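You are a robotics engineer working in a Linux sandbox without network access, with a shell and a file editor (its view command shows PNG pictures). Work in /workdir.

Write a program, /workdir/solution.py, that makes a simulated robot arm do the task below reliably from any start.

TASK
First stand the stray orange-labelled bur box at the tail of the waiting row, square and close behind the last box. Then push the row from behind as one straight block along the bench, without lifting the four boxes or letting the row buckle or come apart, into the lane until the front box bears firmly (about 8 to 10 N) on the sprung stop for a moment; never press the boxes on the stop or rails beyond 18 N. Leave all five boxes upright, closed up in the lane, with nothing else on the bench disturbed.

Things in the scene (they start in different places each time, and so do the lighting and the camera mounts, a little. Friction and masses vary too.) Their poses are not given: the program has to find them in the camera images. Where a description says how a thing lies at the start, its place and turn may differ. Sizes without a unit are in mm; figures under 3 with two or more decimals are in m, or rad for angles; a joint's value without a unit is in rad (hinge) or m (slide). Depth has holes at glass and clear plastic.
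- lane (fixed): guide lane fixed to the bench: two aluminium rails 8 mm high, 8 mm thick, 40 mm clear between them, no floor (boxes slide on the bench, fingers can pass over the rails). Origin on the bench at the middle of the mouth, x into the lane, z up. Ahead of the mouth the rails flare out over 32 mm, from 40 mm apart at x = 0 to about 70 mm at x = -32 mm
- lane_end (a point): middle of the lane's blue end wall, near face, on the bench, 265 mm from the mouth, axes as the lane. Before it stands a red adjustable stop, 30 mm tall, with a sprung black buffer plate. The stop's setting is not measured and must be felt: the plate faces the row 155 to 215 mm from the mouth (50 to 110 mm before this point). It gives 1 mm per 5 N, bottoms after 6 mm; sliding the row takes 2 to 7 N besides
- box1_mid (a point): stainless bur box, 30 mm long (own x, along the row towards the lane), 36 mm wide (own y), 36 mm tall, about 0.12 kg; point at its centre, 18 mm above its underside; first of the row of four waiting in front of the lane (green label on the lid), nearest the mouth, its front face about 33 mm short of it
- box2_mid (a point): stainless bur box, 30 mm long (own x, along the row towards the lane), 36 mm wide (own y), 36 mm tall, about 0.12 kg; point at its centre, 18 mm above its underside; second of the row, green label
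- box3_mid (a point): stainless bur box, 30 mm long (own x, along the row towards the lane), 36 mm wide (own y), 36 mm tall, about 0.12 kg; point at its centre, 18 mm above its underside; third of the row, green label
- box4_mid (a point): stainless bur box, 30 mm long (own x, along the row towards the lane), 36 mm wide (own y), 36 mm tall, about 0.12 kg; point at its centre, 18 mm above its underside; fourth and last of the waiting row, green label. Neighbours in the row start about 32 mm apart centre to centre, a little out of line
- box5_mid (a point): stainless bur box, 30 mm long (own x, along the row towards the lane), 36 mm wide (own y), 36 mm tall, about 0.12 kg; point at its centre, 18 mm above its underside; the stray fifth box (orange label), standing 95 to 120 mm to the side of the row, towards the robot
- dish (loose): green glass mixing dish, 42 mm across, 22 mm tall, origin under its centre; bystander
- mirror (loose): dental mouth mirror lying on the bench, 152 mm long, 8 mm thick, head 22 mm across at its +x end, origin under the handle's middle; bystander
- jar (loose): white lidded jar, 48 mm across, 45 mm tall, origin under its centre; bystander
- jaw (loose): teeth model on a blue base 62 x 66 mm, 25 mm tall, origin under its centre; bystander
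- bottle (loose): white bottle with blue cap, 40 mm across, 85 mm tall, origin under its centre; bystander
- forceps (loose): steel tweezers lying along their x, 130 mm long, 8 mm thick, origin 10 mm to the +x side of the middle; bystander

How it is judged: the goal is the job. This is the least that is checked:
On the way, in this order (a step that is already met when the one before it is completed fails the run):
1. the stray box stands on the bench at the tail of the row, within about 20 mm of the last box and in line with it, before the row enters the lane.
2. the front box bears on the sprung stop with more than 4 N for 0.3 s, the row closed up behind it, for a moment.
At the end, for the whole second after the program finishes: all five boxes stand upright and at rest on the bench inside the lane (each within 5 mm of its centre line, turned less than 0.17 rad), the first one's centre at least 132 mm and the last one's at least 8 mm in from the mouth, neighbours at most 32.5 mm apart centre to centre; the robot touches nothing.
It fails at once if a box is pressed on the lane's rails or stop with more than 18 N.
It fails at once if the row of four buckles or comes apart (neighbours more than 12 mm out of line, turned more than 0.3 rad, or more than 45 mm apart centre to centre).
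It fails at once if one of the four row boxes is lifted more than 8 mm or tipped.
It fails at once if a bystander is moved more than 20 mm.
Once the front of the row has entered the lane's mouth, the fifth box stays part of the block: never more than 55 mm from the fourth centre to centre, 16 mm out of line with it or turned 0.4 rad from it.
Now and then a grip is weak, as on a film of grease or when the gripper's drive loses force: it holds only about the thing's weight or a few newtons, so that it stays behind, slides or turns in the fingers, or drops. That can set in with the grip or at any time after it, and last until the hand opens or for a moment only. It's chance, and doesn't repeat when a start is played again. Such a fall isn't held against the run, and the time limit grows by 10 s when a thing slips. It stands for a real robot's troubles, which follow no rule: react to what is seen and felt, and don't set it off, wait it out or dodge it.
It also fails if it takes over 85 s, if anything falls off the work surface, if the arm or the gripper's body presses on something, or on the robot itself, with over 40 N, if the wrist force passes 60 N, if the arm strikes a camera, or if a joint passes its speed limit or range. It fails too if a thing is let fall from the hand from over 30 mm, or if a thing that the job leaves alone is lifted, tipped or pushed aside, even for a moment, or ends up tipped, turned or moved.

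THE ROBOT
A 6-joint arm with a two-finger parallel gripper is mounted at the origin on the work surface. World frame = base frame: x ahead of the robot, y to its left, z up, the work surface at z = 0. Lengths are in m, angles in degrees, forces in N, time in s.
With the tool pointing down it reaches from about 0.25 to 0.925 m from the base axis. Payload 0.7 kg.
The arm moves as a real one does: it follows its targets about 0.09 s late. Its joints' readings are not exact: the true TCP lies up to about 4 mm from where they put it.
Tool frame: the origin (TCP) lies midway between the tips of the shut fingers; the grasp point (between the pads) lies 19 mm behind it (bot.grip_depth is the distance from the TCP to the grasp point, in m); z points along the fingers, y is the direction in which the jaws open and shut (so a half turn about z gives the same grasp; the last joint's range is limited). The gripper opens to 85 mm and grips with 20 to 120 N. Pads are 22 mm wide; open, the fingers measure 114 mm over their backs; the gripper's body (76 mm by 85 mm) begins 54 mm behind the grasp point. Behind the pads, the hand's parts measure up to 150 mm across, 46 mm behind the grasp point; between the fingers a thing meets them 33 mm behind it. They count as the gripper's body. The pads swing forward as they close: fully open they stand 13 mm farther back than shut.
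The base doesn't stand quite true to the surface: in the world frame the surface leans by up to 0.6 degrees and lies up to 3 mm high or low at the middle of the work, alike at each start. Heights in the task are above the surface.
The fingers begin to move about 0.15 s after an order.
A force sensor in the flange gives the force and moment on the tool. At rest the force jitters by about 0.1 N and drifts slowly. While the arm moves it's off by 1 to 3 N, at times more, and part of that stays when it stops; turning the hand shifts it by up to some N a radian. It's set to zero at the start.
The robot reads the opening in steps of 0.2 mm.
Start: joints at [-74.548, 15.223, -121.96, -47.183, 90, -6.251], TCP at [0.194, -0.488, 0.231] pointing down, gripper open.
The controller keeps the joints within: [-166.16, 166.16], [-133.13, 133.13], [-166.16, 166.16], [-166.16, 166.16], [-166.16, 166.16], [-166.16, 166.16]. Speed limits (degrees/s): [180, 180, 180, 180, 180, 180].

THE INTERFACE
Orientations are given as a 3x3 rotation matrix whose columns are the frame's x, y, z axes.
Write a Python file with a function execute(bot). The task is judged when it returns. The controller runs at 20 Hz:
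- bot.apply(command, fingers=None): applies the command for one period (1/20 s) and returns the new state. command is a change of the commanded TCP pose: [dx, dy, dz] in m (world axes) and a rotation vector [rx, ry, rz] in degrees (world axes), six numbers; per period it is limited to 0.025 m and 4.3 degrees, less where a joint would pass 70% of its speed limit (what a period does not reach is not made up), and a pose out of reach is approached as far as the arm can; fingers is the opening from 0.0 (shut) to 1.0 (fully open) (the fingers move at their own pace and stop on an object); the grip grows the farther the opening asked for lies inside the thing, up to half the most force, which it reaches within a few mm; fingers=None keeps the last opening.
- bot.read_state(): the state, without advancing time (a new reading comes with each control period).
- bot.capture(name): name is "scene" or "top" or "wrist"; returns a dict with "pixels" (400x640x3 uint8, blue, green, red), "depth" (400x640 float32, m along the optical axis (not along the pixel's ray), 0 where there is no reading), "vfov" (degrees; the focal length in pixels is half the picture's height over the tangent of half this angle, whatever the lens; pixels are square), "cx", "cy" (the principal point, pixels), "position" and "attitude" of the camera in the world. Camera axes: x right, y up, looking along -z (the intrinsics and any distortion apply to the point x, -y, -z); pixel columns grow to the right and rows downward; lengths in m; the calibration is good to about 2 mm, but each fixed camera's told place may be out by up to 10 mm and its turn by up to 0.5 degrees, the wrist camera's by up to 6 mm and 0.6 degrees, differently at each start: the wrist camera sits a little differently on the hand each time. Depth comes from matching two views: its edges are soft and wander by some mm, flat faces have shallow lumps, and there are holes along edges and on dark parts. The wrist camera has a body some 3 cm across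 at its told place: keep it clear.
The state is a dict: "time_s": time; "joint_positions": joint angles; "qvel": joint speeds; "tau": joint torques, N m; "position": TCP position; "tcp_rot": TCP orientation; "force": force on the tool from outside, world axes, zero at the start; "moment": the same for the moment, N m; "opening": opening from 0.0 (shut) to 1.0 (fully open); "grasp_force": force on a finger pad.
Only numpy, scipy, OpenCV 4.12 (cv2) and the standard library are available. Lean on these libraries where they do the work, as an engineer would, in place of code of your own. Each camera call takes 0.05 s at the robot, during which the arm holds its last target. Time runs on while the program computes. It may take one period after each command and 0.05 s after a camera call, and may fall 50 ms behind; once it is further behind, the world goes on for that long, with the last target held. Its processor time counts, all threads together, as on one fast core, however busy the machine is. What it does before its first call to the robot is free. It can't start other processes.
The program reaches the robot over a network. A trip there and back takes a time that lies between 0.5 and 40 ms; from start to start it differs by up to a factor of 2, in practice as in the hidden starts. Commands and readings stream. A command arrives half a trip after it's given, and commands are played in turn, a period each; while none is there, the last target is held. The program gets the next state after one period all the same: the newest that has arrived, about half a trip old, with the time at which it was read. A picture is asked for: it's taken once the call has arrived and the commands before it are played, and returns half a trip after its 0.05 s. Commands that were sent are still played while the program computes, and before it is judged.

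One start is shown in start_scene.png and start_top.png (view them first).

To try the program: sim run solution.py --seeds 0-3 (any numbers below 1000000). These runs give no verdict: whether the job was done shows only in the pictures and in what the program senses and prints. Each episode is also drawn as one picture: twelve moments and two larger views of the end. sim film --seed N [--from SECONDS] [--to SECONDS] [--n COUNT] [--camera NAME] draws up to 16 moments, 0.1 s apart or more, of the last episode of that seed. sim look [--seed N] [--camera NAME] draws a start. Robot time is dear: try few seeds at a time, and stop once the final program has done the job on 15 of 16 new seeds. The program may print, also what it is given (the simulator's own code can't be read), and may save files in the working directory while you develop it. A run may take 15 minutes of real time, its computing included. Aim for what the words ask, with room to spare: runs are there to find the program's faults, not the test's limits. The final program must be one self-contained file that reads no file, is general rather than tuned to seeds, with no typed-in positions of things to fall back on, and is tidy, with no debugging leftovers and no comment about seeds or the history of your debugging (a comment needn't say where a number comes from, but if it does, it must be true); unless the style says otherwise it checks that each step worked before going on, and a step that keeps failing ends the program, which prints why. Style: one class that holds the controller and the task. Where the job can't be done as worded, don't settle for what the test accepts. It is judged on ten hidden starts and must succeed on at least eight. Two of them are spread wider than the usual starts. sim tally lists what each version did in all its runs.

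View /workdir/start_scene.png

View /workdir/start_top.png

```bash
cd /workdir; ls -la; sim --help; sim run --help; sim look --help; sim film --help; nproc; python3 -c "import cv2,scipy,numpy;print(cv2.__version__,scipy.__version__,numpy.__version__)"; python3 -c "import matplotlib"
```

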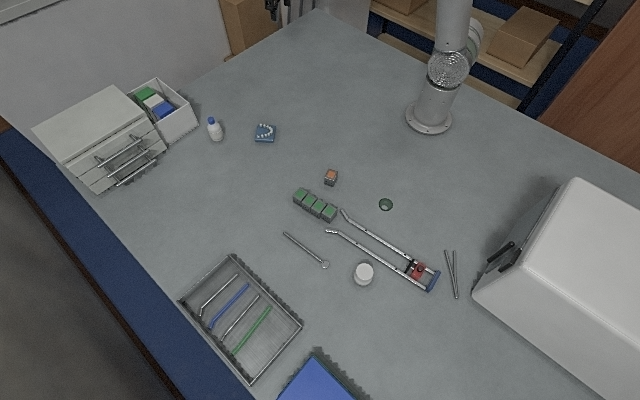

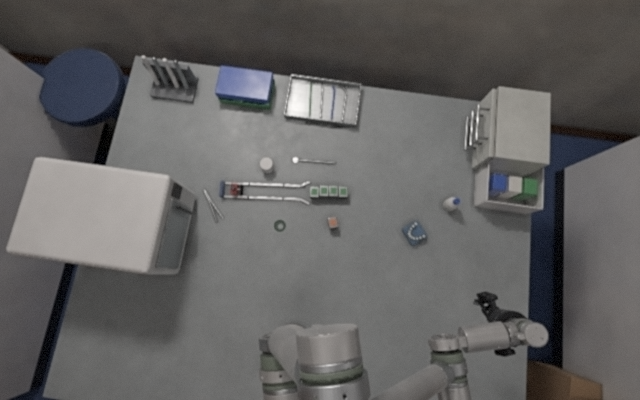

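```text
total 668
drwxr-xr-x  3 agent agent   4096 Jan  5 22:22 .
drwxr-xr-x 23 root  root    4096 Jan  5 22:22 ..
drwxr-xr-x  2 agent agent   4096 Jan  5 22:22 pics
-rw-r--r--  1 agent agent 356596 Jan  1  1970 start_scene.png
-rw-r--r--  1 agent agent 310178 Jan  1  1970 start_top.png
usage: sim [-h] {run,look,film,tally} ...

positional arguments:
  {run,look,film,tally}

options:
  -h, --help            show this help message and exit
usage: sim run [-h] [--seeds SEEDS] [--film] program

positional arguments:
  program

options:
  -h, --help     show this help message and exit
  --seeds SEEDS
  --film
usage: sim look [-h] [--seed SEED] [--camera CAMERA]

options:
  -h, --help       show this help message and exit
  --seed SEED
  --camera CAMERA
usage: sim film [-h] [--seed SEED] [--from START] [--to STOP] [--n N]
                [--camera CAMERA]

options:
  -h, --help       show this help message and exit
  --seed SEED
  --from START
  --to STOP
  --n N
  --camera CAMERA
4
4.12.0 1.16.1 2.3.5
Traceback (most recent call last):
  File "<string>", line 1, in <module>
    import matplotlib
ModuleNotFoundError: No module named 'matplotlib'
```

```bash
cd /workdir; sim look --seed 1; sim look --seed 2 --camera top; sim look --seed 3 --camera wrist; sim tally; ls pics
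mkdir -p d
cat > p0.py <<'E'
import numpy as np, pickle
def execute(bot):
    s=bot.read_state(); print(s, bot.grip_depth)
    o={'s':s}
    for n in ('scene','top','wrist'):
        c=bot.capture(n); o[n]=c
        print(n,{k:v for k,v in c.items() if k not in('pixels','depth')})
    pickle.dump(o,open('/workdir/d/p0.pkl','wb'))
E
sim run p0.py --seeds 0
```

```text
picture: /workdir/pics/look_1.png
picture: /workdir/pics/look_2.png
picture: /workdir/pics/look_3.png
no runs yet
look_1.png
look_2.png
look_3.png
seed 0: ran (1.47 s)
  peaks (forces smoothed over 0.04 s; joint_speed as a share of its limit): {'wrist_N': 0.02, 'joint_speed': 0.0}
  printed:
    {'time_s': 0.0, 'joint_positions': array([ -74.54781529,   15.25286361, -121.98626727,  -47.16228821,
             90.00011082,   -6.25116457]), 'qvel': array([ 0.08711142, -0.05393093, -0.16717403, -0.04748881, -0.11152339,
           -0.00085313]), 'tau': array([ 1.19243198e-01, -1.68375714e+01,  1.13436955e+01, -2.53100687e+00,
           -2.13707948e-04,  8.24387477e-03]), 'position': array([ 0.19405526, -0.48747645,  0.23078961]), 'tcp_rot': array([[ 3.69800832e-01, -9.29110983e-01, -3.55465731e-04],
           [-9.29110095e-01, -3.69800973e-01,  1.29319392e-03],
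           [-1.33297225e-03, -1.47957389e-04, -9.99999101e-01]]), 'force': array([0., 0., 0.]), 'moment': array([-4.96448958e-05, -6.98519544e-04,  4.22541737e-04]), 'grasp_force': 0.0, 'opening': 1.0003747072599531} 0.0187
    scene {'vfov': 63.97716406331933, 'cx': 320.3878609728673, 'cy': 197.45516863276035, 'position': array([0.8339793 , 0.2771885 , 0.80791899]), 'attitude': array([[-0.6812975 , -0.62557744,  0.3801139 ],
           [ 0.73195309, -0.58847884,  0.34342005],
           [ 0.00885315,  0.51219677,  0.8588225 ]])}
    top {'vfov': 57.57544284025585, 'cx': 317.63219033601, 'cy': 199.21556816025435, 'position': array([ 0.26735888, -0.03538484,  1.2098934 ]), 'attitude': array([[-0.02741264,  0.97807078, -0.2064609 ],
           [-0.99961975, -0.02620502,  0.00858202],
           [ 0.00298351,  0.20661765,  0.97841721]])}
    wrist {'vfov': 66.37884755291073, 'cx': 322.1178479347468, 'cy': 199.46544299639567, 'position': array([ 0.23829208, -0.5488904 ,  0.37197368]), 'attitude': array([[-9.29017184e-01,  3.54128176e-01,  1.07332693e-01],
           [-3.70035700e-01, -8.89708542e-01, -2.67380424e-01],
           [ 8.07871753e-04, -2.88117936e-01,  9.57594592e-01]])}
1 run
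```

View /workdir/pics/look_1.png

View /workdir/pics/look_2.png

View /workdir/pics/look_3.png

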